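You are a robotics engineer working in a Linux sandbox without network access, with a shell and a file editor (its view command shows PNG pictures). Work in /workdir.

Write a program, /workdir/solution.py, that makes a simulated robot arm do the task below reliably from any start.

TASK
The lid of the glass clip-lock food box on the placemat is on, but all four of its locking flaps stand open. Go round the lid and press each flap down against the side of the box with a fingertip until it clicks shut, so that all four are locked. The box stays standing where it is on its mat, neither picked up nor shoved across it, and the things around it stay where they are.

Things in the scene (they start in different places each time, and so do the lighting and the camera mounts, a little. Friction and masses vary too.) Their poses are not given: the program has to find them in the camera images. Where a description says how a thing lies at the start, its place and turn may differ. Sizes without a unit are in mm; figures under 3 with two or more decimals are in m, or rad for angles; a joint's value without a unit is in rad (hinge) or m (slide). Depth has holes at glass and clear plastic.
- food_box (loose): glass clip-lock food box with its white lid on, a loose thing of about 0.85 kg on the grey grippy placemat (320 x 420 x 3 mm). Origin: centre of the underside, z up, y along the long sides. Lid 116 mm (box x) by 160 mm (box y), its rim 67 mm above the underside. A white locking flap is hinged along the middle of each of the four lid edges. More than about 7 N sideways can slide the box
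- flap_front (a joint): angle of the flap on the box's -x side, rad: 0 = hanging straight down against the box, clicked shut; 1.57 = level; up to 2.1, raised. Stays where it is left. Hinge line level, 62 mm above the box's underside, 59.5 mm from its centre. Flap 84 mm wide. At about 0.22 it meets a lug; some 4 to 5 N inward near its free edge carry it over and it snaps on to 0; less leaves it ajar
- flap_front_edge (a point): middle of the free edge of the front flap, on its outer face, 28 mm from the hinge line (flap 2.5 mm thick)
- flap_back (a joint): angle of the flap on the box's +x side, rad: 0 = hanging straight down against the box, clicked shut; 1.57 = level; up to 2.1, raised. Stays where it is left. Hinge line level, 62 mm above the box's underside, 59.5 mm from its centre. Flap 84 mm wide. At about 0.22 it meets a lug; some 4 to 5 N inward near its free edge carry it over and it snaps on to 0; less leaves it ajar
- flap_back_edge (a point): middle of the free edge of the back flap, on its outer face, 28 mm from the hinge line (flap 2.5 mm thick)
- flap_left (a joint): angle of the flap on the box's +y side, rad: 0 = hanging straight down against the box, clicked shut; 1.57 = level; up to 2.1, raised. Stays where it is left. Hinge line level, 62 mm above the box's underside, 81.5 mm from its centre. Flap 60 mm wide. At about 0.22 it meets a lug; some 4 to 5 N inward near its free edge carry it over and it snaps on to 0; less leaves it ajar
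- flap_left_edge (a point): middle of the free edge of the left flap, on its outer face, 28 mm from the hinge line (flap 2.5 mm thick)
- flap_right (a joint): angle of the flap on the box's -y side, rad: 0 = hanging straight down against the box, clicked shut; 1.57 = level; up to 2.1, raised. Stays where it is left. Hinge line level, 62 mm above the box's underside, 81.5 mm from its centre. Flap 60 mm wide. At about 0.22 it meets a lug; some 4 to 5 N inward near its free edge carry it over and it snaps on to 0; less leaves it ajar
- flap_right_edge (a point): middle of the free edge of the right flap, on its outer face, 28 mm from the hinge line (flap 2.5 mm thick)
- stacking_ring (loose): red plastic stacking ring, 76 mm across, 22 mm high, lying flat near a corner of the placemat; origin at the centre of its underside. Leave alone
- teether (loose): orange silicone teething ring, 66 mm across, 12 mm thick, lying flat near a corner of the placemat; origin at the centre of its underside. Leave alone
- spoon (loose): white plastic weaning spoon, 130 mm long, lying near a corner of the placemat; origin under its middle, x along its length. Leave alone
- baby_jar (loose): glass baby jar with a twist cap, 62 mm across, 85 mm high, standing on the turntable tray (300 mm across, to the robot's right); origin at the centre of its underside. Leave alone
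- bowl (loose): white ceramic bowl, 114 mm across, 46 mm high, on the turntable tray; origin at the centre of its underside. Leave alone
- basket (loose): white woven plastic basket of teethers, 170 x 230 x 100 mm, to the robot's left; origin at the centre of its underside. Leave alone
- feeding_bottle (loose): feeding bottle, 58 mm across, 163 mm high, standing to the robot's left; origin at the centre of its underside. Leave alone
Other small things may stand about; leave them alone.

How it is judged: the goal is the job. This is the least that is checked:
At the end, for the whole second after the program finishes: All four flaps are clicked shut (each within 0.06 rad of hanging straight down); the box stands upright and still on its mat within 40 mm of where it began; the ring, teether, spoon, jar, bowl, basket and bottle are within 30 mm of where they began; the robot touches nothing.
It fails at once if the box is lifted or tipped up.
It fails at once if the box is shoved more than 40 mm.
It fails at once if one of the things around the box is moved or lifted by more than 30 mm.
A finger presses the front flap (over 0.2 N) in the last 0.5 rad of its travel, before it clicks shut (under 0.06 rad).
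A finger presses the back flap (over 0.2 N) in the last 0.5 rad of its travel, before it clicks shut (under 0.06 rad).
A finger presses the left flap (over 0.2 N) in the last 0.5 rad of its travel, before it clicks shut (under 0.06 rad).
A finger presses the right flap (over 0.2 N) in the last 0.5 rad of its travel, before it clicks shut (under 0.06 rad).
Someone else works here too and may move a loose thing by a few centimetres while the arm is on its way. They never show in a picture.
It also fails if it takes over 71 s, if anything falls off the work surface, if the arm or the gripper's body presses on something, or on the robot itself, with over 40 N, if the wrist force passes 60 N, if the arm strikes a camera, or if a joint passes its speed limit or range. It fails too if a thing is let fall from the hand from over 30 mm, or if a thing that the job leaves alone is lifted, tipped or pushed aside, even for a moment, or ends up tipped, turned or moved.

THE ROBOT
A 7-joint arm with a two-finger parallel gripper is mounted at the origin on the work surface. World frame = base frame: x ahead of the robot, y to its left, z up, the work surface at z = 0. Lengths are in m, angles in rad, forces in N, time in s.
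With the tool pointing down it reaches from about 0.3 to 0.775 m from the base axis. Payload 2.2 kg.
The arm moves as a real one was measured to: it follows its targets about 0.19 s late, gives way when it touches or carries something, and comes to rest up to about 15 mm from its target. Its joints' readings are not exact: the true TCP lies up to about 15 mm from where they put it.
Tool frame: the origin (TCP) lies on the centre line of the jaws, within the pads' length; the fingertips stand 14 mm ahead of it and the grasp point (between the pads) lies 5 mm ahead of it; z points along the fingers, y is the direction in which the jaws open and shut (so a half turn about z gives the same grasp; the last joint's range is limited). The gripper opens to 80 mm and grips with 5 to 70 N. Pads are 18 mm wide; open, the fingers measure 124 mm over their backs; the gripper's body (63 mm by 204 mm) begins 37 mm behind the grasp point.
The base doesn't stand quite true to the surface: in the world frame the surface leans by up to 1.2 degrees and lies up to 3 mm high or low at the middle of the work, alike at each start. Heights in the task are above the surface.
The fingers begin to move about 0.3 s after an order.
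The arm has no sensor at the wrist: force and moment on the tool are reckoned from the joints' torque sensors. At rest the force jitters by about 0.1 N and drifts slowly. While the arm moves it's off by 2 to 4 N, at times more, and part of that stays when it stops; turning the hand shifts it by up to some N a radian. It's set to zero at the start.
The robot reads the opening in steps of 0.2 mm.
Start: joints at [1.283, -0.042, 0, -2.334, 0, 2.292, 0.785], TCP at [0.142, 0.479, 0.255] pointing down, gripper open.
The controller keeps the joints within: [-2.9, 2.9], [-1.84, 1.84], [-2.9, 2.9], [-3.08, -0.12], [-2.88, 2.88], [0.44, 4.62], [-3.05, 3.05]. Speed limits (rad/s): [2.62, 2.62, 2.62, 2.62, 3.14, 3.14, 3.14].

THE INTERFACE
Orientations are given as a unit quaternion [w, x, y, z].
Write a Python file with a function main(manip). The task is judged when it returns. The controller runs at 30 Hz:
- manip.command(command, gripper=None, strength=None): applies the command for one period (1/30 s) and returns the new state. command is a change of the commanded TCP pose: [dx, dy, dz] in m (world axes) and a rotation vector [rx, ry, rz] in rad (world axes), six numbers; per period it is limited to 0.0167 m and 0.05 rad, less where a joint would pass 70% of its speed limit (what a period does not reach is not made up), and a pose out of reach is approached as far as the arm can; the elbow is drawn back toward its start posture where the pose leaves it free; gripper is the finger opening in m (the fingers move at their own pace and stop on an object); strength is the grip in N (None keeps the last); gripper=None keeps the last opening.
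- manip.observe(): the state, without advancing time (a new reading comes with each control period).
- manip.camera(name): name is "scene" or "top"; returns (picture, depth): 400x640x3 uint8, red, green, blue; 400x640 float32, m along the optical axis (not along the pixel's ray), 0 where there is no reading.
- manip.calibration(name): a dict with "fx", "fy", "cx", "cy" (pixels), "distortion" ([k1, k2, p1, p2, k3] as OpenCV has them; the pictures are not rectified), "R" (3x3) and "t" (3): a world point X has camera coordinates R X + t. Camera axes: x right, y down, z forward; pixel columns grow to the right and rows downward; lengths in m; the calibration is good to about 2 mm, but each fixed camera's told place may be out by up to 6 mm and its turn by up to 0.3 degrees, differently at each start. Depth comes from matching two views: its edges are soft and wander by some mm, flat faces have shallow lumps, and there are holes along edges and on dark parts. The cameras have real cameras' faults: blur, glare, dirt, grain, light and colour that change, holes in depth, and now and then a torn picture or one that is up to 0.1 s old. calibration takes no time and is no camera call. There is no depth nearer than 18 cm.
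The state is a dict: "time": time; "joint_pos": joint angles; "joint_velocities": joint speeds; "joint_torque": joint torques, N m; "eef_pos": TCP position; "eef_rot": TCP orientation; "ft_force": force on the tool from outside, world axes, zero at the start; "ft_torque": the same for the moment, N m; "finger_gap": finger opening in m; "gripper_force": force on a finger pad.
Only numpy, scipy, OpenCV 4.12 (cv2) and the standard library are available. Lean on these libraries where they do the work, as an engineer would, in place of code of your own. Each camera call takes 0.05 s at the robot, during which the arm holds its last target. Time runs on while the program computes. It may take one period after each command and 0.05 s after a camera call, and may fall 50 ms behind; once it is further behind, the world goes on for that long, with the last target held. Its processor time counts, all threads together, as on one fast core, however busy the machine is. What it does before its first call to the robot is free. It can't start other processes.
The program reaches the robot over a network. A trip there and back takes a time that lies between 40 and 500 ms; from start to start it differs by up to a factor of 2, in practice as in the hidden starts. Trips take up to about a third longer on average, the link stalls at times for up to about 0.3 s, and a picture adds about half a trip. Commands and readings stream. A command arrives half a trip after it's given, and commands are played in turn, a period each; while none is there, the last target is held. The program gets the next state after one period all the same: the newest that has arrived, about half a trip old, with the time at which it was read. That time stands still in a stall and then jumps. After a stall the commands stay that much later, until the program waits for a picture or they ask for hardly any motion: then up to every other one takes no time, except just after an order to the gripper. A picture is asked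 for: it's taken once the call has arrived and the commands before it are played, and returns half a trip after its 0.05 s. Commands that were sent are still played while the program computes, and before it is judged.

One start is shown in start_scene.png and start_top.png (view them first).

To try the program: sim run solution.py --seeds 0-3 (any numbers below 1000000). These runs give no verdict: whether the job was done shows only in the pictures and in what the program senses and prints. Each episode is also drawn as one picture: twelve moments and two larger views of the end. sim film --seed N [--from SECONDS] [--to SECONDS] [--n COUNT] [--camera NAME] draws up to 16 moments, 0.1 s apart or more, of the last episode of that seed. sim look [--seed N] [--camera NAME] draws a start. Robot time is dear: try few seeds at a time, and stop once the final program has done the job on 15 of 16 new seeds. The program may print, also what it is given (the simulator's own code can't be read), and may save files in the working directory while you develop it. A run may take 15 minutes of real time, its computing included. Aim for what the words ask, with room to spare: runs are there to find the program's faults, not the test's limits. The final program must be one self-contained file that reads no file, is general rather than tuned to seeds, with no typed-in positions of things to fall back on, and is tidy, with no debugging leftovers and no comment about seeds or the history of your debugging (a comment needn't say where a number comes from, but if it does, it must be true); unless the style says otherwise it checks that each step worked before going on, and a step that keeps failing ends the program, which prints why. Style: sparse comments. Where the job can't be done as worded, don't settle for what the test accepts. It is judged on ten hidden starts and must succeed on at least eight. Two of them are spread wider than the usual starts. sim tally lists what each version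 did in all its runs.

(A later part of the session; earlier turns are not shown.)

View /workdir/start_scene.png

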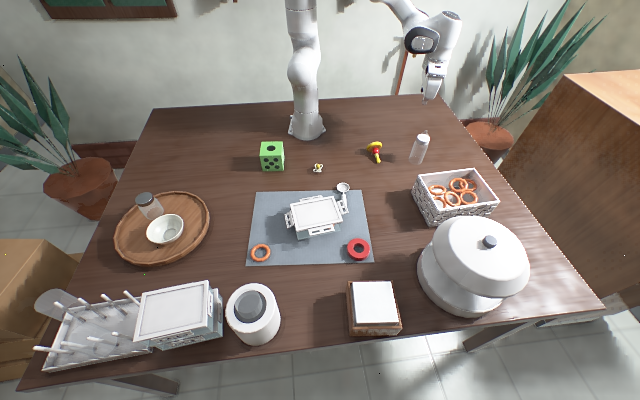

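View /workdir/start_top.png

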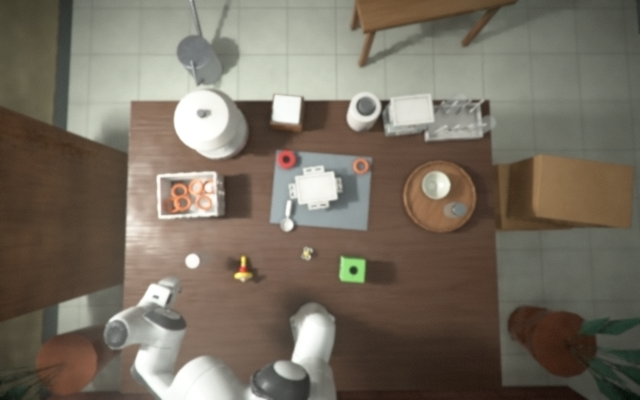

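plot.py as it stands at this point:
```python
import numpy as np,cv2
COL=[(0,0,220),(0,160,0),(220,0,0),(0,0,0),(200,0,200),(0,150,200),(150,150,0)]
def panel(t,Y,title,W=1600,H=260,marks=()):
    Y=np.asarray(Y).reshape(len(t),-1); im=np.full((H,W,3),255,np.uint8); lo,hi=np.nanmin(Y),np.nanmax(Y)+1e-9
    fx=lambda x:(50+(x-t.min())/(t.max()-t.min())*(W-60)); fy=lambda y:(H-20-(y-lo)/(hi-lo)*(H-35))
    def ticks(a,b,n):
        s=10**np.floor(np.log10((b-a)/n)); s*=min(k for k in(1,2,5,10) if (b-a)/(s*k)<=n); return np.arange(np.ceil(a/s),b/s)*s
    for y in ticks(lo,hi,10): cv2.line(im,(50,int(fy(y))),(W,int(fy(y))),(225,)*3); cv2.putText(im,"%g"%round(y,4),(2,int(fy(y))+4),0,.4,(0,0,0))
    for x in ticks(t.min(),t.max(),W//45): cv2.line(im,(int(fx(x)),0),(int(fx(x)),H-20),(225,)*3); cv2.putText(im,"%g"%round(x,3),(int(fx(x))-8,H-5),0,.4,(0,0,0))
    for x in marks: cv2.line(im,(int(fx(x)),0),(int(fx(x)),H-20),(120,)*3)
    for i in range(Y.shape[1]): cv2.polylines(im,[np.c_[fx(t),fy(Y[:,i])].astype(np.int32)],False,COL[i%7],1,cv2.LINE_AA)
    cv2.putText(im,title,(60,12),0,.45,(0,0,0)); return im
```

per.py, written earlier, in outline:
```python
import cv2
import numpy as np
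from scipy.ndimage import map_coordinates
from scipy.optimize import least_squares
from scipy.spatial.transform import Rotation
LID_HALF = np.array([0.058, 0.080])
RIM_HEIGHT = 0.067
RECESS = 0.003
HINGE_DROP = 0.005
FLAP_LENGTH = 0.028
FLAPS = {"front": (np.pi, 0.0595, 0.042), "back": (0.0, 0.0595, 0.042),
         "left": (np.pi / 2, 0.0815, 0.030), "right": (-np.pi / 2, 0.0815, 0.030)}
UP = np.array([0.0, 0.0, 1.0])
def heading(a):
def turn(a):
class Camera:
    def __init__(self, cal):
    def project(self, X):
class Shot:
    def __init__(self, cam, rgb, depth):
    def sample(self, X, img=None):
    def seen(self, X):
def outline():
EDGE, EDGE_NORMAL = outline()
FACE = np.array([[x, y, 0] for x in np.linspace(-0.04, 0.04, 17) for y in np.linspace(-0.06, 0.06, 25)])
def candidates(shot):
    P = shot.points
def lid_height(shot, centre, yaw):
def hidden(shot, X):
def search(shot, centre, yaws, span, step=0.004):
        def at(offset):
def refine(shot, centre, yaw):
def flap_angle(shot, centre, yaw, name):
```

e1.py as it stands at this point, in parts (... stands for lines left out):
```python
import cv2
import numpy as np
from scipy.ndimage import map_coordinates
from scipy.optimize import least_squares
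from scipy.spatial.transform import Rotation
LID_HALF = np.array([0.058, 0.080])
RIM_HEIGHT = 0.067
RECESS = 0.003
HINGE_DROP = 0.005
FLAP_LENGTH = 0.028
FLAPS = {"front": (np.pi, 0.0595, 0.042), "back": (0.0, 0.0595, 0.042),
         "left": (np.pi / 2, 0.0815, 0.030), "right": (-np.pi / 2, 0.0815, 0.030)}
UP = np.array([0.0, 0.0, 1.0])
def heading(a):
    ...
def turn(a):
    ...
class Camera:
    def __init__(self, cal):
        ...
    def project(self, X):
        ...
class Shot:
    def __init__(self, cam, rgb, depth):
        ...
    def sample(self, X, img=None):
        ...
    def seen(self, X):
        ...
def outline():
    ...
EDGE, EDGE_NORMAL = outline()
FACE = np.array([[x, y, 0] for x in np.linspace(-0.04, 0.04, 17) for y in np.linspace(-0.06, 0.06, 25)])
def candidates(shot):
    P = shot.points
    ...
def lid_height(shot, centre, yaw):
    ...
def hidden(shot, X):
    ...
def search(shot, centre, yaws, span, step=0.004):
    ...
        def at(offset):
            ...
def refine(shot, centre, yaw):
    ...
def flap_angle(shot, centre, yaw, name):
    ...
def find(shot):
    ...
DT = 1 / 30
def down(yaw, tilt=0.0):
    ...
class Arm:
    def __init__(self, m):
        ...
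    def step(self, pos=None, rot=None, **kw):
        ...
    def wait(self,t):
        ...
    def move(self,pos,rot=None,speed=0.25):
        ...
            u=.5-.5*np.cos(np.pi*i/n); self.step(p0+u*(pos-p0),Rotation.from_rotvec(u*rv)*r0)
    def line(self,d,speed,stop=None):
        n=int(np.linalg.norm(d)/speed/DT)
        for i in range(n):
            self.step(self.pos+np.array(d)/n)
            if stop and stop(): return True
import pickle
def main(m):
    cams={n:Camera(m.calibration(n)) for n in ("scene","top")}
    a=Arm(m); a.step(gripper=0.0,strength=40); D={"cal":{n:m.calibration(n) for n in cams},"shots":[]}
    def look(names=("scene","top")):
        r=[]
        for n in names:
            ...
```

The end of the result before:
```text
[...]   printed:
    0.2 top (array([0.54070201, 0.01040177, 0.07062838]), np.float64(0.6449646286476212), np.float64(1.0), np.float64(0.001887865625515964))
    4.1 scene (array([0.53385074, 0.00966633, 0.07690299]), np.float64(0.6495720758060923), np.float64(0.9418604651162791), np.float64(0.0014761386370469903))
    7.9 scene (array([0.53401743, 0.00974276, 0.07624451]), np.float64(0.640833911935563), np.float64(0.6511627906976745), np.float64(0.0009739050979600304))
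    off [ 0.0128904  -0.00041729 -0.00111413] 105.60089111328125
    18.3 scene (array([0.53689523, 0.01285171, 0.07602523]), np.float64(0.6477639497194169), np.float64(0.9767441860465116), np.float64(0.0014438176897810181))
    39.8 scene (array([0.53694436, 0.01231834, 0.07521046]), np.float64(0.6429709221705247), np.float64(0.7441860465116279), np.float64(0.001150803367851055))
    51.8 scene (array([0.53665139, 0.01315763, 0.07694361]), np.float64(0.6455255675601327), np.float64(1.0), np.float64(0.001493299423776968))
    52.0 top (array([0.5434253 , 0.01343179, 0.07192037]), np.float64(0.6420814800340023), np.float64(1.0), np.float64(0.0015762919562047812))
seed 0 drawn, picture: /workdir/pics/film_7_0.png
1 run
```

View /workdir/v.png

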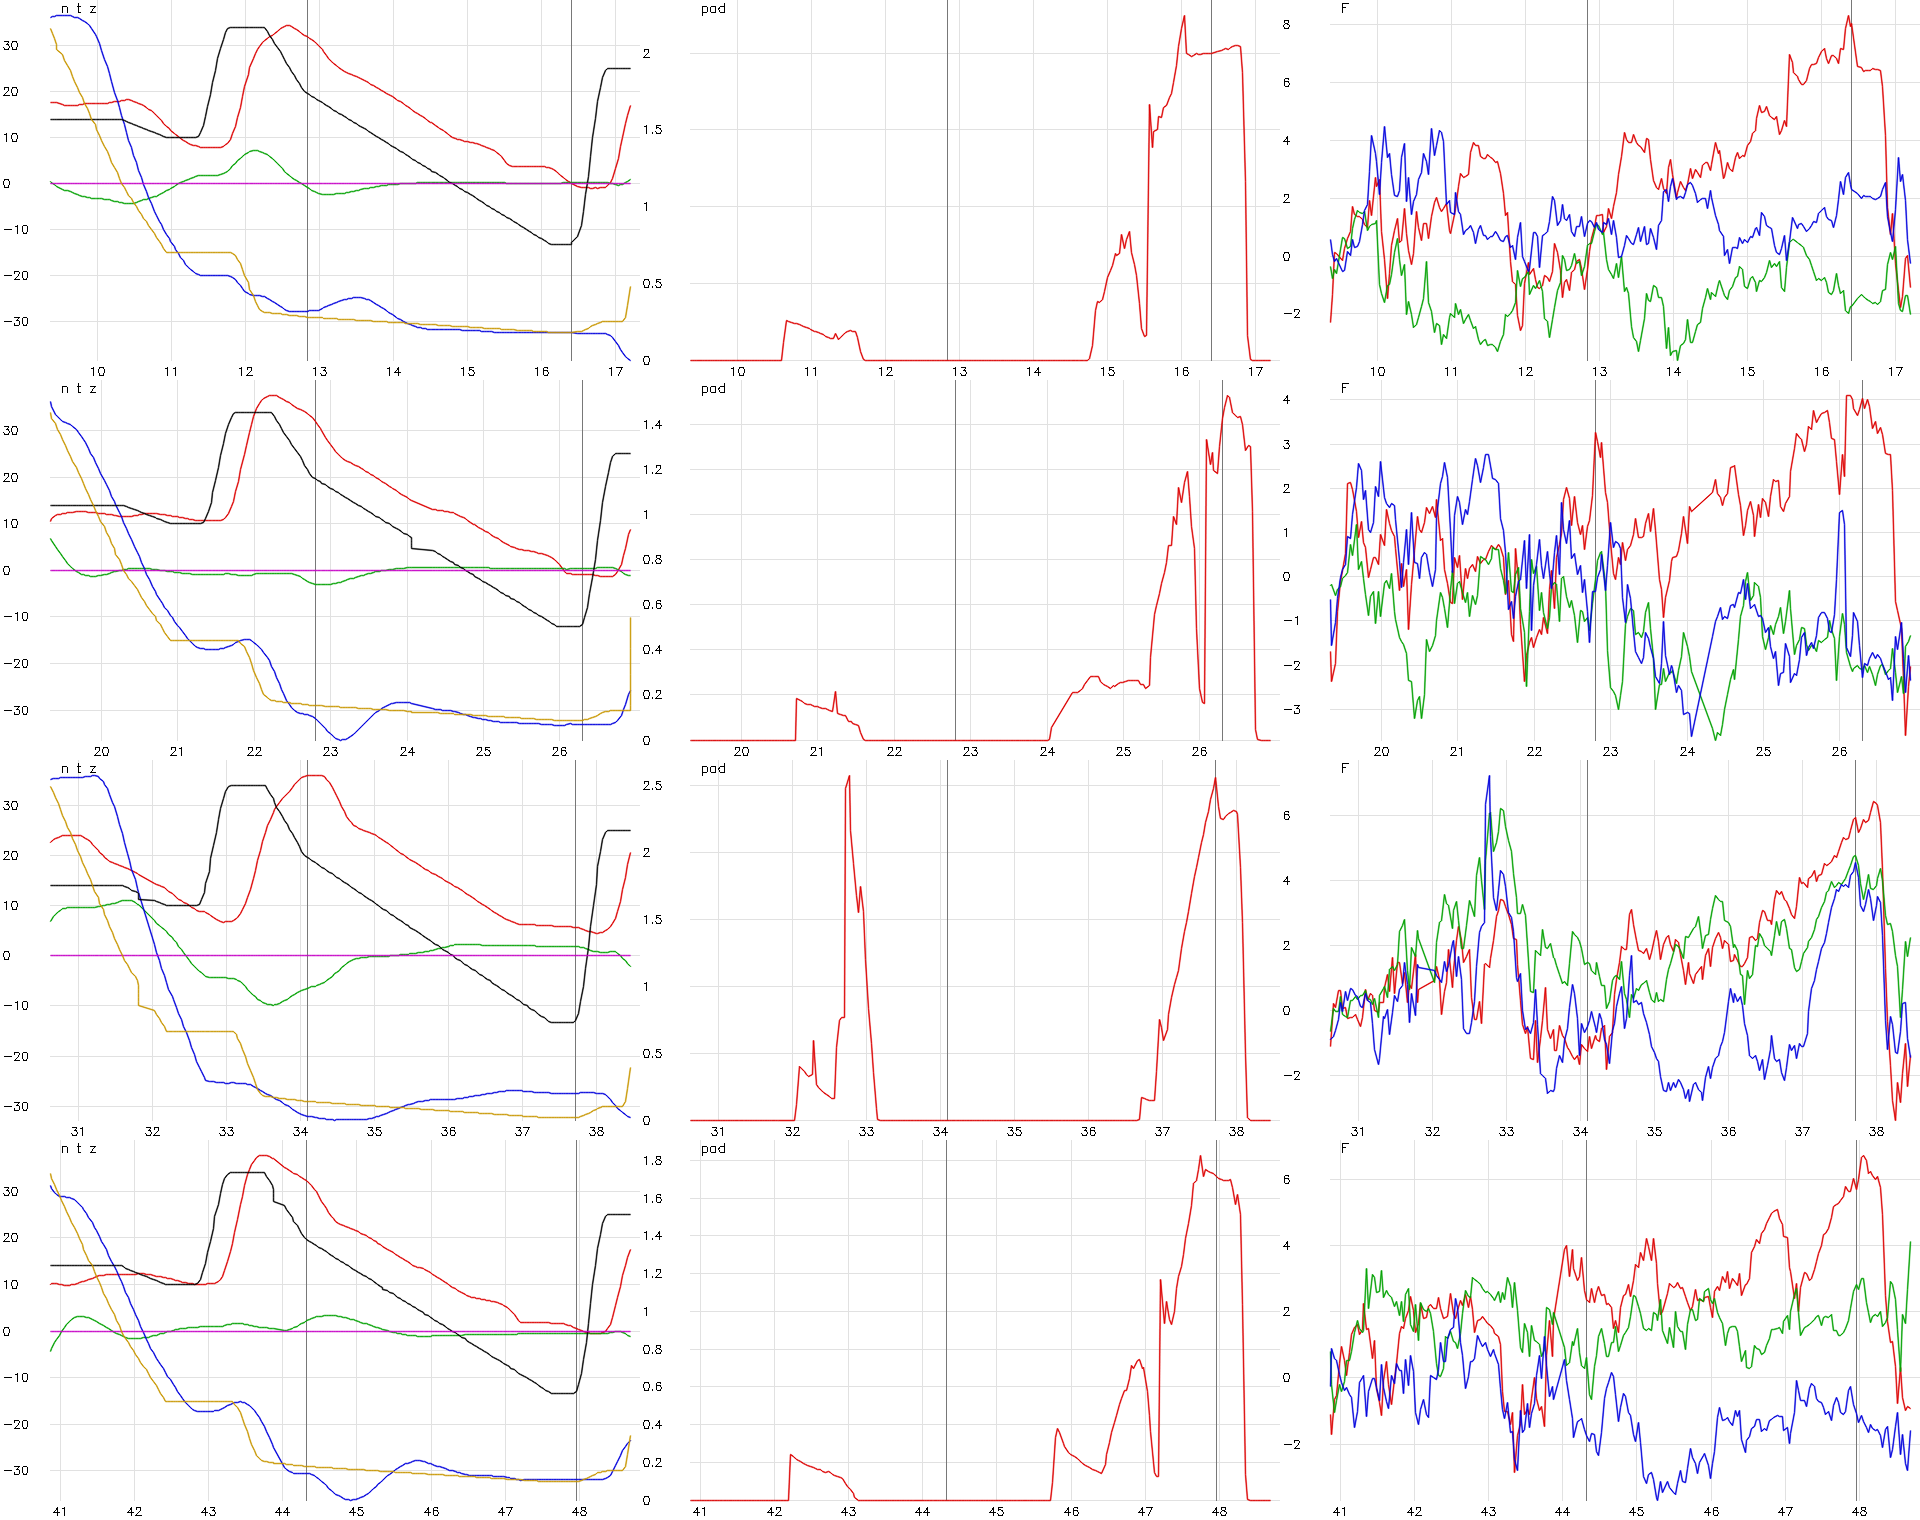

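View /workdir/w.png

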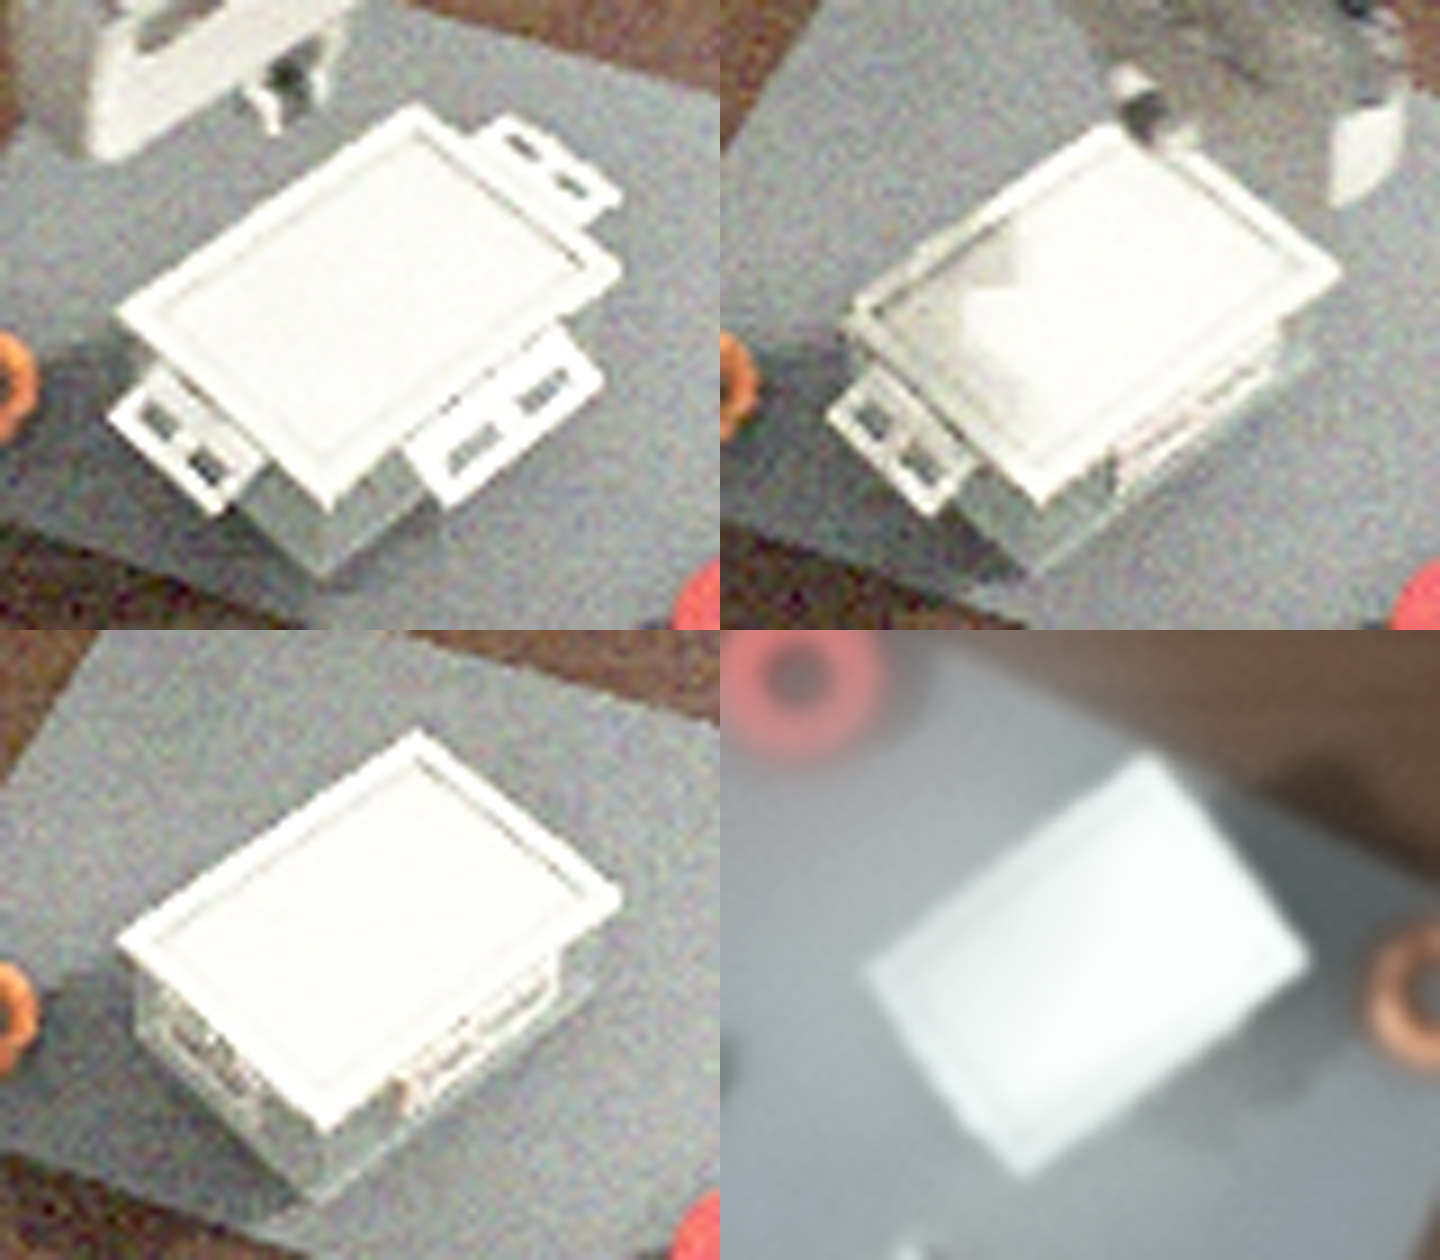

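```bash
cd /workdir; cat > e4.py <<'E'
exec(open('/workdir/e1.py').read().split('import pickle')[0])
import pickle
def main(m):
    a=Arm(m); a.step(gripper=0.0,strength=40); rng=np.random.default_rng(1)
    a.move(np.array([.45,0,.25]),down(.3))
    for c,y in (([.44,.05,.16],.3),([.66,-.1,.16],1.2)):
        a.tag=0; a.move(np.array(c),down(y)); a.wait(.7); a.tag=1
        for d in ([0,0,-1],[1,0,0],[-1,0,0],[0,0,1],[0,1,0],[0,0,-1],[0,-1,0],[0,0,1],[.7,.7,0],[-.7,-.7,0],[-.7,.7,0],[.7,-.7,0]):
            a.line(np.array(d)*.04,.03); a.wait(.4)
    pickle.dump(np.array(a.log),open("/workdir/data/e4.pkl","wb"))
E
python3 - <<'E'
s=open('/workdir/e4.py').read().split('\n',1)[1]
open('/workdir/e4.py','w').write(open('/workdir/e1.py').read().split('import pickle')[0]+s)
E
sim run e4.py --seeds 1
cat > p5.py <<'E'
from plot import *
from per import *
exec(open('kin.py').read())
import pickle
L=pickle.load(open('data/e4.pkl','rb')); t=L[:,0]
Rm=Rotation.from_quat(np.roll(L[:,37:41],-1,1)); Rc=Rotation.from_quat(L[:,41:45])
Kx=np.diag([750]*3+[15]*3); Kq=np.diag([40,30,50,25,35,25,10.])
out=[];E=[]
for i in range(len(L)):
    j=max(i-7,0); J=jacobian(L[i,16:23],L[i,5:8])
    e=np.r_[L[j,2:5]-L[i,5:8],(Rc[j]*Rm[i].inv()).as_rotvec()]
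    out.append((J.T@Kx@J+Kq)@np.linalg.pinv(J)@e);E.append(e)
out=np.array(out); k=L[:,1]==1;E=np.array(E)
cv2.imwrite('v.png',np.vstack([panel(t[k],np.c_[np.clip(out[k,j],-6,6),np.clip(L[k,23+j],-.03,.03)*30],'j%d'%(j+1),H=190,W=1900) for j in range(7)]+[panel(t[k],E[k,:3]*1e3,'e',W=1900,H=250)]))
E
python3 p5.py
```

View /workdir/v.png

```text
seed 1: ran (50.06 s)
  peaks (forces smoothed over 0.04 s; joint_speed as a share of its limit): {'wrist_N': 1.51, 'joint_speed': 0.33}
seed 1 drawn, picture: /workdir/pics/film_8_1.png
1 run
```

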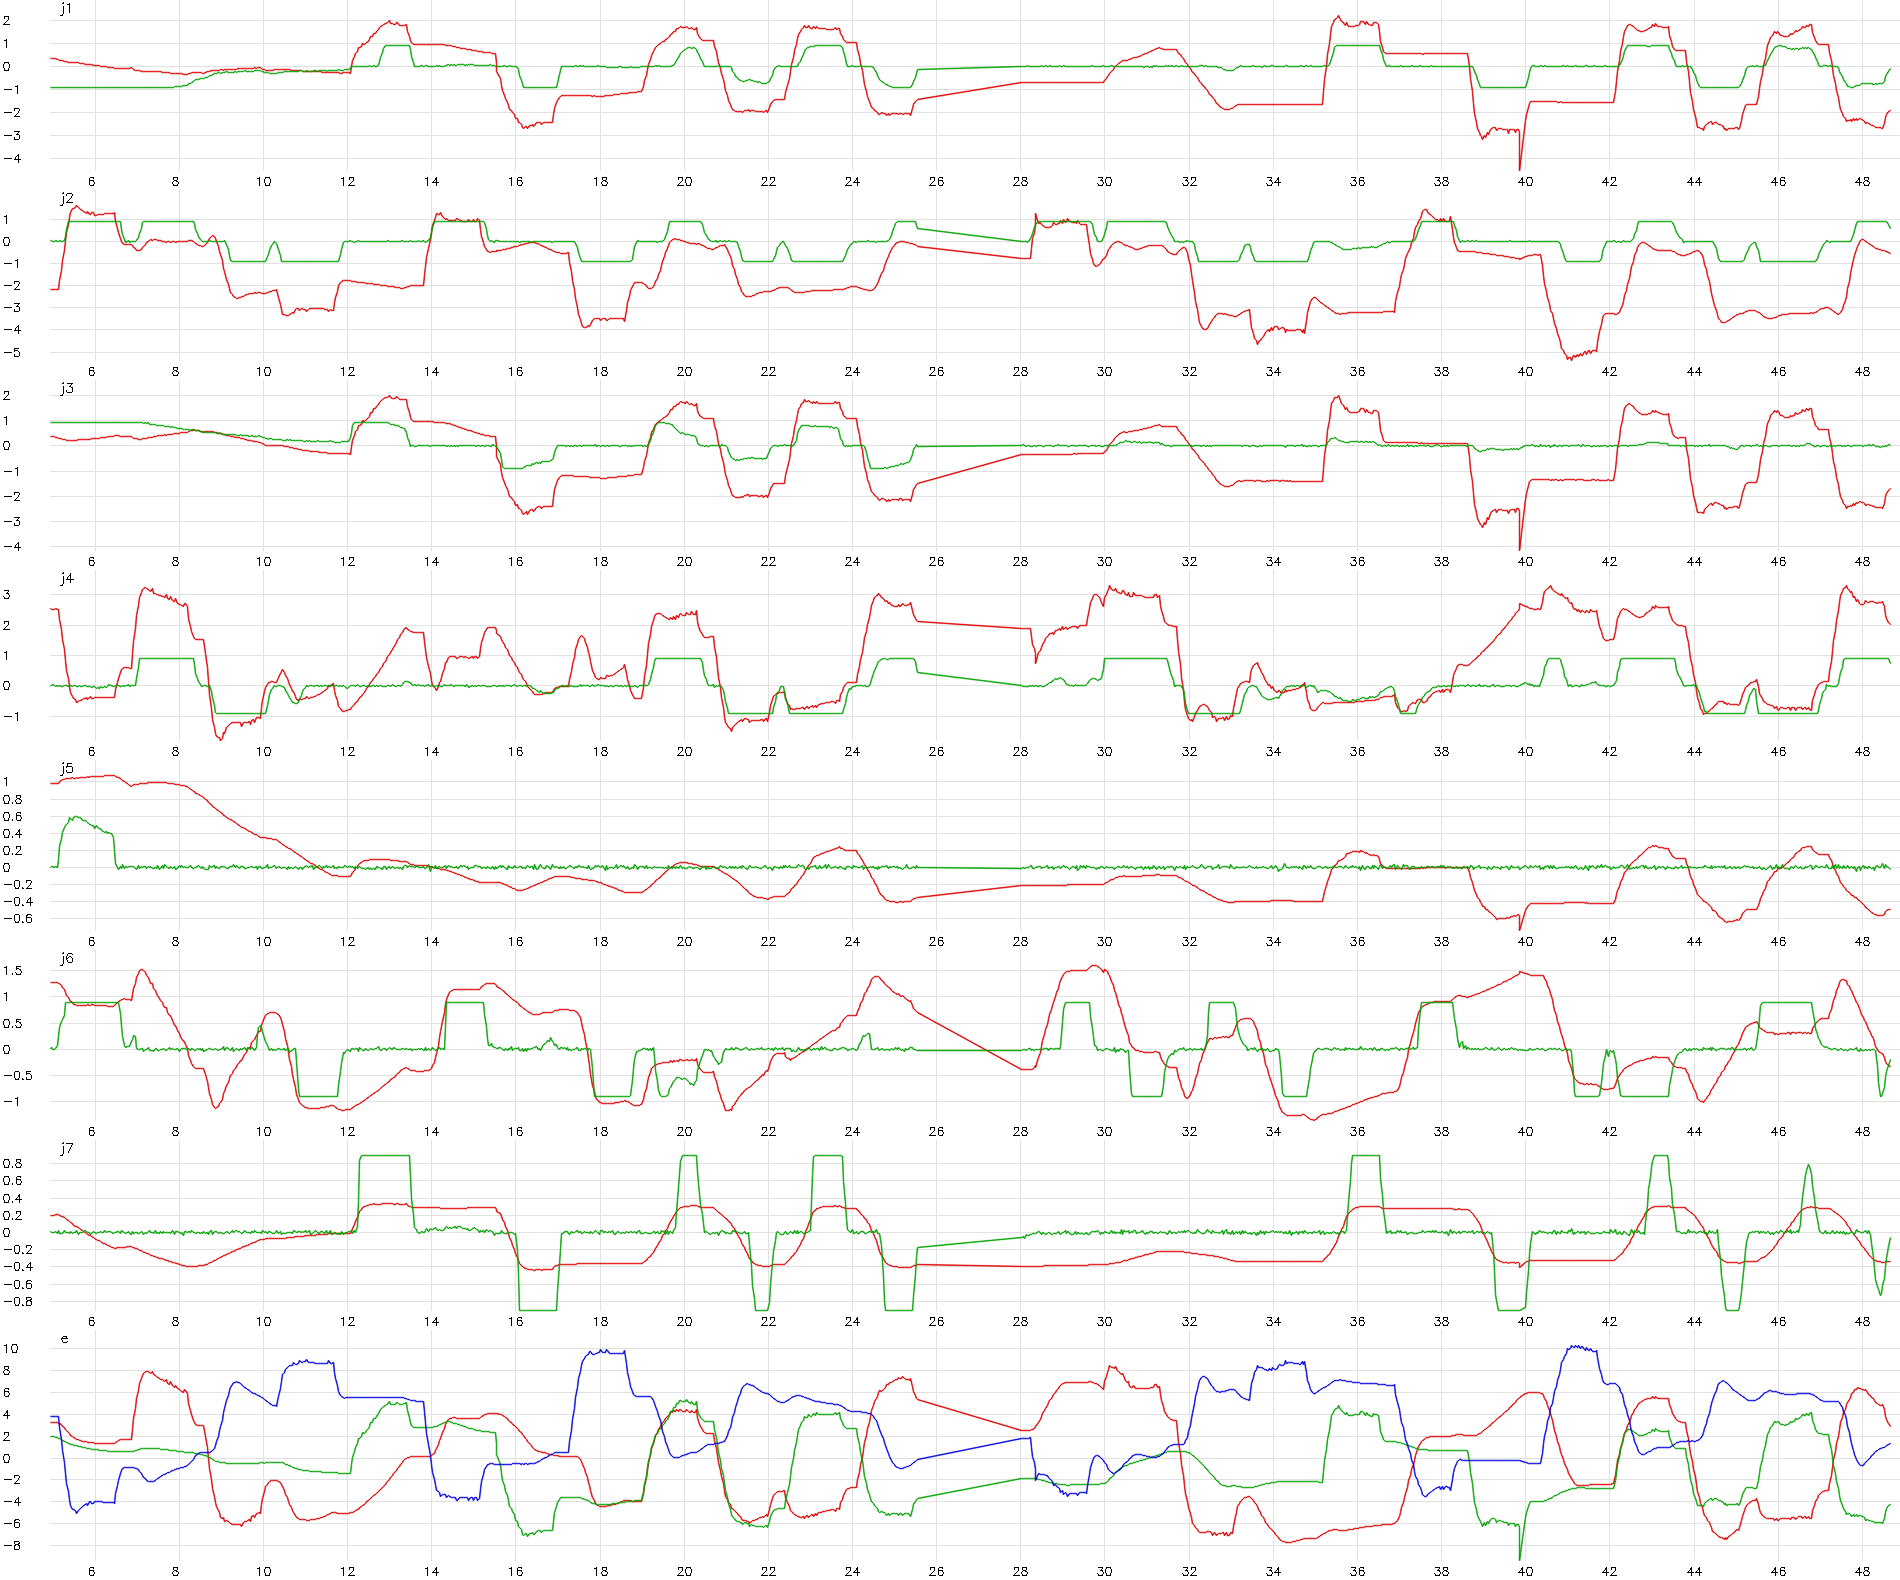

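```bash
cd /workdir; cat > solution.py <<'E'
"""Press the four locking flaps of a clip-lock food box shut with the closed fingertips."""
from collections import deque, namedtuple

import cv2
import numpy as np
from scipy.ndimage import map_coordinates
from scipy.optimize import least_squares
from scipy.spatial.transform import Rotation

DT = 1 / 30
UP = np.array([0.0, 0.0, 1.0])
LAST_PRESS_START = 58.0

LID_HALF = np.array([0.058, 0.080])
RIM_HEIGHT = 0.067
LID_RECESS = 0.003
HINGE_DROP = 0.005
FLAP_LENGTH = 0.028
SHUT_GAP = 0.004  # hinge line to a finger that rests against a shut flap
TIP_AHEAD = 0.014
TIP_HALF = 0.009
HOVER = 0.032  # above the hinge line, clear of a raised flap

Flap = namedtuple("Flap", "name bearing hinge half_width")
FLAPS = [Flap("back", 0.0, 0.0595, 0.042), Flap("left", np.pi / 2, 0.0815, 0.030),
         Flap("front", np.pi, 0.0595, 0.042), Flap("right", -np.pi / 2, 0.0815, 0.030)]
Lid = namedtuple("Lid", "centre yaw")  # centre lies in the plane of the rim


class Failure(Exception):
    pass


def heading(angle):
    return np.array([np.cos(angle), np.sin(angle), 0.0])


def turn(angle):
    return np.column_stack([heading(angle), heading(angle + np.pi / 2), UP])


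def pointing_down(yaw, tilt=0.0):
    """Hand with its jaws across `yaw` and its tips leaning back against it by `tilt`."""
    within_range = (yaw + 1.2) % np.pi - 1.2
    lean = Rotation.from_rotvec(tilt * heading(yaw + np.pi / 2))
    return lean * Rotation.from_euler("xz", [np.pi, within_range])


def same_place(a, b, tolerance):
    return np.linalg.norm(a.centre - b.centre) + LID_HALF[1] * abs(a.yaw - b.yaw) < tolerance


def bare_edges():
    """Points and outward normals on the stretches of the rim that carry no flap."""
    points, normals = [], []
    for flap in FLAPS:
        out, along, _ = turn(flap.bearing).T
        for s in np.arange(flap.half_width + 0.005, abs(along[:2]) @ LID_HALF - 0.003, 0.0025):
            points += [out * (abs(out[:2]) @ LID_HALF) + side * s * along for side in (-1, 1)]
            normals += [out, out]
    return np.array(points), np.array(normals)


EDGE, EDGE_NORMAL = bare_edges()
LID_FACE = np.mgrid[-0.04:0.04:17j, -0.06:0.06:25j, 0:1].reshape(3, -1).T


class Camera:
    def __init__(self, manip, name):
        self.manip, self.name = manip, name
        cal = manip.calibration(name)
        self.R, self.t = np.array(cal["R"], float), np.array(cal["t"], float)
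        self.K = np.array([[cal["fx"], 0, cal["cx"]], [0, cal["fy"], cal["cy"]], [0, 0, 1.0]])
        self.distortion = np.array(cal["distortion"], float)
        self.origin = -self.R.T @ self.t
        v, u = np.mgrid[:400, :640].astype(float)
        self.all_rays = self.rays(np.dstack([u, v])).astype(np.float32)

    def rays(self, pixels):
        xy = cv2.undistortPoints(pixels.reshape(-1, 1, 2), self.K, self.distortion)[:, 0]
        return (np.c_[xy, np.ones(len(xy))] @ self.R).reshape(*pixels.shape[:-1], 3)

    def project(self, points):
        local = points.reshape(-1, 3) @ self.R.T + self.t
        pixels, _ = cv2.projectPoints(local, np.zeros(3), np.zeros(3), self.K, self.distortion)
        return pixels.reshape(*points.shape[:-1], 2)

    def shoot(self):
        return Shot(self, *self.manip.camera(self.name))


class Shot:
    def __init__(self, camera, picture, depth):
        self.camera = camera
        red, green, blue = cv2.split(picture)
        self.white = np.minimum(np.minimum(red, green), blue).astype(np.float32)
        self.cloud = camera.all_rays * depth[..., None] + camera.origin.astype(np.float32)
        self.cloud[depth <= 0] = np.nan

    def sample(self, points):
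        """Whiteness and measured height where the points appear in the picture."""
        vu = np.moveaxis(self.camera.project(points), -1, 0)[::-1]
        return (map_coordinates(self.white, vu, order=1, mode="nearest"),
                map_coordinates(self.cloud[..., 2], vu, order=0, mode="nearest"))

    def unhidden(self, points):
        white, height = self.sample(points)
        return np.where(height > points[..., 2] + 0.025, np.nan, white)

    def rim_height(self, lid):
        _, z = self.sample(lid.centre + LID_FACE @ turn(lid.yaw).T)
        z = z[abs(z - lid.centre[2]) < 0.02]
        return float(np.median(z)) + LID_RECESS if len(z) > 40 else lid.centre[2]

    def match_lid(self, centre, yaws, span):
        """Coarse search for the pose at which the rim is whiter inside than outside."""
        cell = 0.003
        half, reach = int((span + 0.11) / cell), int(span / cell)
        grid = np.moveaxis(np.mgrid[-half:half + 1, -half:half + 1, 0:1][..., 0], 0, -1)
        flat = self.unhidden(centre + cell * grid)
        flat /= max(np.percentile(np.nan_to_num(flat), 90), 1.0)
        shifts = np.mgrid[-reach:reach + 1, -reach:reach + 1].reshape(2, -1).T
        origins = (shifts + half) @ [len(flat), 1]
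        best = (-np.inf, None)
        for yaw in yaws:
            rims = np.array([EDGE - 0.005 * EDGE_NORMAL, EDGE + 0.005 * EDGE_NORMAL])[:, ::3]
            cells = np.rint(rims @ turn(yaw).T / cell).astype(int) @ [len(flat), 1, 0]
            inside, outside = flat.ravel()[origins[:, None] + cells[:, None]]
            score = np.nan_to_num(np.tanh((inside - outside) / 0.15)).mean(1)
            if score.max() > best[0]:
                best = (score.max(), Lid(centre + cell * np.r_[shifts[score.argmax()], 0], yaw))
        return best

    def fit_lid(self, lid):
        """Sub-pixel fit to the rim; returns the pose and the share of the rim that agrees."""
        steps = np.linspace(-0.010, 0.010, 41)
        for _ in range(3):
            arms, normals = EDGE @ turn(lid.yaw).T, EDGE_NORMAL @ turn(lid.yaw).T
            profile = self.unhidden(lid.centre + arms[:, None] + steps[:, None] * normals[:, None])
            drop = profile[:, :-8] - profile[:, 8:]
            good = drop.max(1) > 0.03 * profile[:, 0]
            if good.sum() < 20:
                return lid, 0.0
            weight = np.clip(drop[good] - 0.6 * drop[good].max(1, keepdims=True), 0, None)
            found = weight @ steps[4:-4] / weight.sum(1)
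            # Unknowns: x, y, yaw, and how far blur swells the outline.
            design = np.c_[normals[:, :2], np.cross(arms, normals)[:, 2], np.ones(len(arms))][good]
            design, found = np.vstack([design, [0, 0, 0, 1]]), np.r_[found, 0.001]
            fit = least_squares(lambda p: design @ p - found, np.zeros(4), lambda p: design.copy(),
                                loss="cauchy", f_scale=0.001, x_scale=[1e-3, 1e-3, 1e-2, 1e-3])
            lid = Lid(lid.centre + [*fit.x[:2], 0], lid.yaw + fit.x[2])
        return lid, np.sum(abs(fit.fun[:-1]) < 0.002) / len(EDGE)

    def find_lid(self):
        """Try every reachable flat patch at the height of the lid."""
        x, y, z = np.moveaxis(self.cloud, -1, 0)
        mask = (abs(z - RIM_HEIGHT) < 0.025) & (abs(np.hypot(x, y) - 0.55) < 0.27)
        mask = cv2.morphologyEx(mask.astype(np.uint8), cv2.MORPH_CLOSE, np.ones((3, 3)))
        mask = cv2.morphologyEx(mask, cv2.MORPH_OPEN, np.ones((9, 9)))
        _, labels, stats, _ = cv2.connectedComponentsWithStats(mask)
        best = (None, 0.0)
        for label in np.flatnonzero(stats[1:, cv2.CC_STAT_AREA] > 600) + 1:
            centre = np.nanmedian(self.cloud[labels == label], axis=0).astype(float)
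            _, lid = self.match_lid(centre + LID_RECESS * UP, np.arange(0, np.pi, 0.07), 0.03)
            lid.centre[2] = self.rim_height(lid)
            best = max(best, self.fit_lid(lid), key=lambda fit: fit[1])
        return best

    def track_lid(self, lid):
        near = self.fit_lid(lid)
        if near[1] > 0.6:
            return near
        _, moved = self.match_lid(lid.centre, lid.yaw + np.linspace(-0.6, 0.6, 19), 0.07)
        return max(near, self.fit_lid(moved), key=lambda fit: fit[1])

    def find_fingertips(self, tip):
        """Ray to the lower edge of the black pads, seen against the lid, and their contrast."""
        reach, zoom = 12, 4
        u, v = np.rint(self.camera.project(tip)).astype(int) - reach
        patch = self.white[v:v + 2 * reach, u:u + 2 * reach]
        patch = cv2.resize(np.log(patch + 30), None, fx=zoom, fy=zoom)
        mean = cv2.blur(patch, (18, 10))
        pads, below = mean[5:-15, 18:-18], mean[15:-5, 18:-18]
        beside = np.minimum(mean[5:-15, :-36], mean[5:-15, 36:])
        _, contrast, _, (x, y) = cv2.minMaxLoc((below + beside) / 2 - pads)
        return self.camera.rays(np.array([u + (x + 18) / zoom, v + (y + 10) / zoom]) - 0.5), contrast

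    def overhang(self, lid, flap):
        """How far the white outline at a flap reaches past where the shut flap would end."""
        out, along, _ = turn(lid.yaw + flap.bearing).T
        steps = np.linspace(-0.012, 0.040, 105)
        across = np.linspace(-0.8, 0.8, 13) * flap.half_width
        hinge = lid.centre + flap.hinge * out
        profile = self.unhidden(hinge + across[:, None, None] * along + steps[:, None] * out).mean(0)
        if np.isnan(profile).any():
            return 0.0
        level = (profile[:8].mean() + profile[-16:].mean()) / 2
        sight = hinge - self.camera.origin
        parallax = (FLAP_LENGTH + HINGE_DROP) * (sight @ out) / sight[2]
        return steps[np.flatnonzero(profile >= level)[-1]] - max(SHUT_GAP + parallax, 0.002)


class Arm:
    """Steers the closed fingertips, making up for the joints' friction and sag."""

    def __init__(self, manip):
        self.manip = manip
        self.read(manip.observe())
        self.sent, self.goal, self.rot = np.array(self.state["eef_pos"]), self.tip, self.hand
        self.drag, self.drag_goal, self.trim = np.zeros(3), np.zeros(3), np.zeros(3)
        self.path = deque([self.goal], maxlen=18)
        self.fresh = True

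    def read(self, state):
        self.state, self.time, self.pad = state, state["time"], state["gripper_force"]
        self.hand = Rotation.from_quat(np.roll(state["eef_rot"], -1))
        self.tip = state["eef_pos"] + self.hand.apply(TIP_AHEAD * UP)

    def compensate(self, goal):
        travel = goal - self.goal
        if np.linalg.norm(travel) > 1e-5:
            frame = turn(np.arctan2(goal[1], goal[0]))
            radial, sideways, rise = travel @ frame / np.linalg.norm(travel)
            shoulder, base = np.clip([2 * (radial - rise), 2 * sideways], -1, 1)
            self.drag_goal = frame @ [0.003 * shoulder, 0.0025 * base, 0.0025 - 0.0027 * shoulder]
        self.drag += 0.3 * (self.drag_goal - self.drag)
        # Only the distance from the recent path is corrected, as the delay along it varies.
        errors = np.array(self.path) - self.tip
        if self.fresh and self.pad < 0.45 and np.linalg.norm(errors[0] - errors[-1]) < 0.035:
            error = errors[np.linalg.norm(errors, axis=1).argmin()]
            self.trim = np.clip(self.trim + 1.5 * DT * np.clip(error, -0.005, 0.005), -0.008, 0.008)
        self.path.append(goal)
        return goal + self.drag + self.trim

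    def step(self, goal, rot=None, **grip):
        rot = self.rot if rot is None else rot
        target = self.compensate(goal) - rot.apply(TIP_AHEAD * UP)
        before = self.time
        self.read(self.manip.command(np.r_[target - self.sent, (rot * self.rot.inv()).as_rotvec()], **grip))
        self.sent, self.goal, self.rot, self.fresh = target, goal, rot, self.time > before

    def hold(self, seconds):
        for _ in range(round(seconds / DT)):
            self.step(self.goal)

    def move(self, goal, rot=None, speed=0.25):
        start, start_rot = self.goal, self.rot
        spin = np.zeros(3) if rot is None else (rot * start_rot.inv()).as_rotvec()
        count = int(max(np.linalg.norm(goal - start) / speed, np.linalg.norm(spin) / 1.4) / DT) + 1
        shares = np.cumsum(np.convolve(np.ones(count), np.hanning(11)[1:-1]))
        for share in shares / shares[-1]:
            self.step(start + share * (goal - start), Rotation.from_rotvec(share * spin) * start_rot)

    def creep(self, goal, speed, settle=0.0):
        """Go straight at a steady speed, yielding every period; waits while the link stalls."""
        while (left := np.linalg.norm(goal - self.goal)) > 1e-6:
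            self.step(self.goal + (goal - self.goal) * min(1.0, speed * DT / left) * self.fresh)
            yield
        until = self.time + settle
        while self.time < until:
            self.step(self.goal)
            yield


class Job:
    def __init__(self, manip):
        self.arm = Arm(manip)
        self.arm.step(self.arm.goal, gripper=0.0, strength=40)
        self.scene, self.top = Camera(manip, "scene"), Camera(manip, "top")
        self.lid = None  # as the scene camera sees it
        self.offset = np.zeros(3)  # from the scene camera's coordinates to the arm's

    def shoot(self, camera):
        shot = camera.shoot()
        self.arm.read(self.arm.manip.observe())
        return shot

    def find_box(self):
        for _ in range(3):
            self.lid, quality = self.shoot(self.scene).find_lid()
            if quality > 0.6:
                return
            lid, quality = self.shoot(self.top).find_lid()
            if quality > 0.6:
                shot = self.shoot(self.scene)
                lid.centre[2] = shot.rim_height(lid)
                self.lid, quality = shot.track_lid(lid)
                if quality > 0.4:
                    return
        raise Failure("cannot find the food box")

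    def look(self):
        """Update the lid's pose; a change has to show in two pictures."""
        seen = [self.lid]
        for _ in range(6):
            shot = self.shoot(self.scene)
            lid, quality = shot.track_lid(seen[-1])
            if quality > 0.4:
                if any(same_place(lid, other, 0.003) for other in seen):
                    self.lid = lid
                    return shot
                seen.append(lid)
        raise Failure("lost sight of the lid")

    def toward_camera(self):
        sight = self.scene.origin - self.lid.centre
        return np.arctan2(sight[1], sight[0])

    def calibrate(self):
        """Touch the lid for the arm's height error, then sight the fingertips for the rest."""
        arm = self.arm
        for _ in range(3):
            facing = self.toward_camera()
            spot = self.lid.centre + 0.015 * heading(facing)
            arm.move(spot + 0.04 * UP, pointing_down(facing))
            touched = any(arm.pad > 0.1 for _ in arm.creep(spot - 0.03 * UP, 0.025, settle=0.4))
            rise = arm.tip[2] + LID_RECESS - self.lid.centre[2]
            arm.move(spot + (0.022 + max(rise, -0.01)) * UP)
            arm.hold(0.4)
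            before, offsets = self.lid, []
            for _ in range(4):
                shot = self.look()
                if not touched or not same_place(before, self.lid, 0.01):
                    break
                ray, contrast = shot.find_fingertips(arm.tip - rise * UP + TIP_HALF * heading(facing))
                edge = self.scene.origin + ray * (arm.tip[2] - rise - self.scene.origin[2]) / ray[2]
                offset = arm.tip - edge + TIP_HALF * heading(facing)
                if contrast > 0.25:
                    for other in offsets:
                        if np.linalg.norm(offset - other) < 0.0025:
                            self.offset = (offset + other) / 2
                            return
                    offsets.append(offset)
        raise Failure("cannot touch the lid and sight the fingertips over it")

    def stand_back(self, rot):
        back = -0.08 * heading(self.toward_camera()) + 0.04 * UP
        self.arm.move(self.lid.centre + self.offset + back, rot)
        self.arm.hold(0.1)

    def hand_for(self, flap):
        return pointing_down(self.lid.yaw + flap.bearing, tilt=0.06)

    def press(self, flap, may_be_folded):
        """One try at a flap. Returns what went wrong, or None once it is shut."""
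        arm = self.arm
        out = heading(self.lid.yaw + flap.bearing)
        hinge = self.lid.centre + self.offset + flap.hinge * out - HINGE_DROP * UP

        def at(gap, height):
            return hinge + (gap + TIP_HALF) * out + height * UP

        def stroke(gap, height, speed, settle=0.0):
            felt = 0.0
            for _ in arm.creep(at(gap, height), speed, settle):
                felt = max(felt, arm.pad)
                if felt > 1.5:
                    raise Failure("the finger was blocked")
            return felt

        arm.move(at(0.014, HOVER), self.hand_for(flap))
        arm.hold(0.3)
        try:
            # Fold the flap with the tip, stopping short of the lip on its free edge, which would
            # catch it; then step round the lip and press on it from outside.
            felt = max(stroke(0.014, 0.0, 0.04), stroke(0.011, -0.015, 0.03, settle=0.35))
            if felt < 0.03 and not may_be_folded:
                raise Failure("the finger met no flap")
            stroke(0.032, -0.015, 0.06, settle=0.1)
            stroke(0.032, -0.029, 0.05)
            stroke(0.017, -0.030, 0.03)
            self.snap(at(-0.018, -0.033), lambda: (arm.tip - at(0, 0)) @ out - SHUT_GAP)
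            trouble = None
        except Failure as failure:
            trouble = str(failure)
        # Sliding up the flap while pressing on it could tip the box, so back off level first.
        clear = at(0.024, min(arm.tip[2] - hinge[2] + 0.002, HOVER))
        for _ in arm.creep(clear, 0.12, settle=0.15):
            pass
        arm.move(at(0.024, HOVER + 0.005), speed=0.2)
        return trouble

    def snap(self, goal, travel_left):
        """Push until the flap is felt to go over its lug."""
        arm, met, peak = self.arm, None, 0.0
        for _ in arm.creep(goal, 0.011, settle=0.4):
            left = travel_left()
            if met is None and arm.pad > 0.45 and left < 0.009:
                met = left
            if met is not None:
                peak = max(peak, arm.pad)
                gave_way = met - left > (0.0015 if arm.pad < 0.5 * peak else 0.0035)
                if (gave_way and left < 0.004) or (peak > 1.6 and left < 0.0015):
                    return
            if arm.pad > (1.5 if met is None else 3.0):
                raise Failure("the flap does not give way")
        raise Failure("no click was felt")

    def shut(self, flap, may_be_folded=False):
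        for _ in range(3):
            if self.arm.time > LAST_PRESS_START:
                raise Failure(f"no time left for the {flap.name} flap")
            if self.arm.goal[2] > 0.2 or not self.just_looked:
                self.stand_back(self.hand_for(flap))
                self.look()
            self.just_looked = False
            trouble = self.press(flap, may_be_folded)
            if trouble is None:
                return
            print(f"{flap.name} flap: {trouble}")
            may_be_folded = True
        raise Failure(f"the {flap.name} flap will not shut")

    def open_flaps(self):
        """Move out of the top camera's way and list the flaps that still stand out."""
        x, y, _ = self.lid.centre
        self.arm.move(self.arm.goal * [1, 1, 0] + 0.23 * UP, speed=0.35)
        self.arm.move(0.42 * heading(np.arctan2(y, x) + 0.5) + 0.25 * UP, speed=0.35)
        self.arm.hold(0.3)
        overhangs = []
        for _ in range(3):
            shot = self.shoot(self.top)
            _, lid = shot.match_lid(self.lid.centre, [self.lid.yaw], 0.03)
            lid, quality = shot.fit_lid(lid)
            if quality > 0.6:
                overhangs.append([shot.overhang(lid, flap) for flap in FLAPS])
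        if not overhangs:
            print("the top camera cannot make out the lid; relying on the clicks")
            return []
        return [flap for flap, extra in zip(FLAPS, np.median(overhangs, axis=0)) if extra > 0.004]

    def run(self):
        self.find_box()
        facing = self.toward_camera()
        above = (self.lid.centre - 0.03 * heading(facing)) * [1, 1, 0] + 0.23 * UP
        self.arm.move(above, pointing_down(facing), speed=0.33)
        self.look()
        self.calibrate()
        self.just_looked = True
        first = int(np.argmax([np.cos(self.lid.yaw + flap.bearing - facing) for flap in FLAPS]))
        for step in (0, 2, 1, 3):
            self.shut(FLAPS[(first + step) % 4])
        while standing := self.open_flaps():
            self.arm.move(self.lid.centre * [1, 1, 0] + 0.23 * UP, speed=0.35)
            for flap in standing:
                print(f"{flap.name} flap: still stands out")
                self.shut(flap, may_be_folded=True)


def main(manip):
    try:
        Job(manip).run()
        print("all four flaps are shut")
    except Failure as failure:
        print(f"stopped: {failure}")
E
cat > wrap.py <<'E'

import pickle, time as _t
_D={"log":[],"shots":[],"press":[],"looks":[]}
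_step=Arm.step
def _s(self,*a,**k):
    _step(self,*a,**k); _D["log"].append(np.r_[self.time,_tag[0],self.goal,self.tip,self.state["ft_force"],self.trim,self.pad,self.state["joint_pos"]])
Arm.step=_s; _tag=[0]
_shoot=Camera.shoot
def _sh(self):
    im=self.manip.camera(self.name); _D["shots"].append((self.name,_tag[0],self.manip.observe(),im)); return Shot(self,*im)
Camera.shoot=_sh
_press=Job.press
def _p(self,flap,*a,**k):
    out,al,_=turn(self.lid.yaw+flap.bearing).T
    _D["press"].append((self.lid.centre+self.offset+flap.hinge*out-HINGE_DROP*UP,out,al,flap.name)); _tag[0]=10*len(_D["press"])
    _D["looks"].append(self.lid)
    print("%.1f"%self.arm.time,flap.name,np.round(self.lid.centre*1e3,1),round(np.degrees(self.lid.yaw),1),"off",np.round(self.offset*1e3,1))
    r=_press(self,flap,*a,**k); _tag[0]=0; return r
Job.press=_p
_snap=Job.snap
def _sn(self,*a):
    _tag[0]+=1
    try: _snap(self,*a)
    finally: _tag[0]+=1
Job.snap=_sn
_ov=Shot.overhang
def _o(self,lid,flap):
    r=_ov(self,lid,flap); _D.setdefault("ov",[]).append(r); return r
Shot.overhang=_o
_fb=Job.find_box
def _f(self):
    _fb(self); print("found",np.round(self.lid.centre*1e3,1),round(np.degrees(self.lid.yaw),1))
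Job.find_box=_f
_main=main
def main(m):
    try: _main(m)
    finally:
        if "ov" in _D: print("overhang",np.round(np.median(np.reshape(_D["ov"],(-1,4)),0)*1e3,1))
        _D["cal"]={n:m.calibration(n) for n in("scene","top")}; _D["log"]=np.array(_D["log"])
        _D["shots"].append(("scene",0,m.observe(),m.camera("scene")))
        name="/workdir/data/r_%d.pkl"%(abs(_D["cal"]["scene"]["t"][0])*1e7); print(name); pickle.dump(_D,open(name,"wb"))
E
cat > off.py <<'E'
from solution import *
import pickle,glob,time
class M:
    def __init__(s,c): s.c=c
    def calibration(s,n): return s.c[n]
if __name__=="__main__":
  for f in sorted(glob.glob('data/cap*')):
    d=pickle.load(open(f,'rb')); m=M({n:d[n+'_cal'] for n in('scene','top')})
    for n in ('scene','top'):
        cam=Camera(m,n)
        for k in (0,2):
            t=time.time(); s=Shot(cam,*d[n][k]); l,q=s.find_lid(); t1=time.time(); l2,q2=s.track_lid(Lid(l.centre+[.03,-.03,0],l.yaw+.2))
            print(n,np.round(l.centre*1e3,1),round(np.degrees(l.yaw),1),round(q,2),round(t1-t,2),same_place(l,l2,.001),round(time.time()-t1,2),np.round([s.overhang(l,f)*1e3 for f in FLAPS]))
  for f in('e2','e3'):
    D=pickle.load(open('data/%s.pkl'%f,'rb')); m=M(D['cal']); s=Shot(Camera(m,'top'),*D['shots'][-1][3]); l,q=s.find_lid(); print(f,l,q,np.round([s.overhang(l,f)*1e3 for f in FLAPS],1))
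    _,_,st,im=D['shots'][2]; s=Shot(Camera(m,'scene'),*im); tip=st['eef_pos']-[0,0,.014]; ray,c=s.find_fingertips(tip); o=s.camera.origin; print(c,tip-(o+ray*(tip[2]+.001-o[2])/ray[2]-[.009,0,0]))
E
python3 off.py
```

```text
scene [571.2  72.1  67.9] 153.1 0.99 0.08 True 0.05 [24. 27. -1. 21.]
scene [571.2  72.1  67.9] 153.1 0.99 0.05 True 0.05 [24. 27. -1. 21.]
top [577.7  68.2  72.9] 153.4 1.0 0.05 True 0.07 [24. 23. 27. 26.]
top [578.   68.3  71.3] 153.4 1.0 0.06 True 0.08 [23. 23. 27. 26.]
scene [ 594.2 -172.8   73.6] 49.0 0.85 0.11 True 0.09 [ 6. 27. 25. 11.]
scene [ 594.2 -172.8   73.6] 49.0 0.85 0.07 True 0.09 [ 6. 27. 26. 11.]
top [ 588.  -177.8   70. ] 48.6 1.0 0.05 True 0.06 [25. 20. 27. 27.]
top [ 588.  -177.7   70. ] 48.6 1.0 0.06 True 0.08 [25. 20. 27. 27.]
scene [533.4   9.8  76.5] 37.1 0.94 0.08 True 0.06 [12. 24. 24. 13.]
scene [533.3   9.7  76.2] 37.1 0.97 0.07 True 0.05 [12. 24. 24. 13.]
top [540.6  10.3  71.4] 36.9 1.0 0.04 True 0.06 [22. 27. 23. 24.]
top [540.6  10.3  71.5] 37.0 1.0 0.04 True 0.06 [22. 27. 23. 24.]
scene [598.3 -12.   64.5] 111.2 0.79 0.11 False 0.05 [27. 28. 16.  8.]
scene [594.8 -13.4  64.7] 111.2 0.8 0.12 False 0.05 [27. 23. 16. 12.]
top [589.4  -4.8  65.9] 111.4 1.0 0.05 True 0.06 [23. 23. 26. 22.]
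top [589.3  -4.8  66. ] 111.4 1.0 0.05 True 0.07 [23. 23. 26. 22.]
e2 Lid(centre=array([0.54121758, 0.00943222, 0.06999038]), yaw=np.float64(0.672968866055649)) 0.9767441860465116 [ 3.   3.5 -3.7  1.5]
0.7956304550170898 [ 0.01255282  0.00033541 -0.001     ]
e3 Lid(centre=array([0.54344217, 0.01343525, 0.07173894]), yaw=np.float64(0.6420819590726421)) 1.0 [-1.   0.7 -4.4  0. ]
0.8459477424621582 [ 0.01180116  0.00052048 -0.001     ]
```

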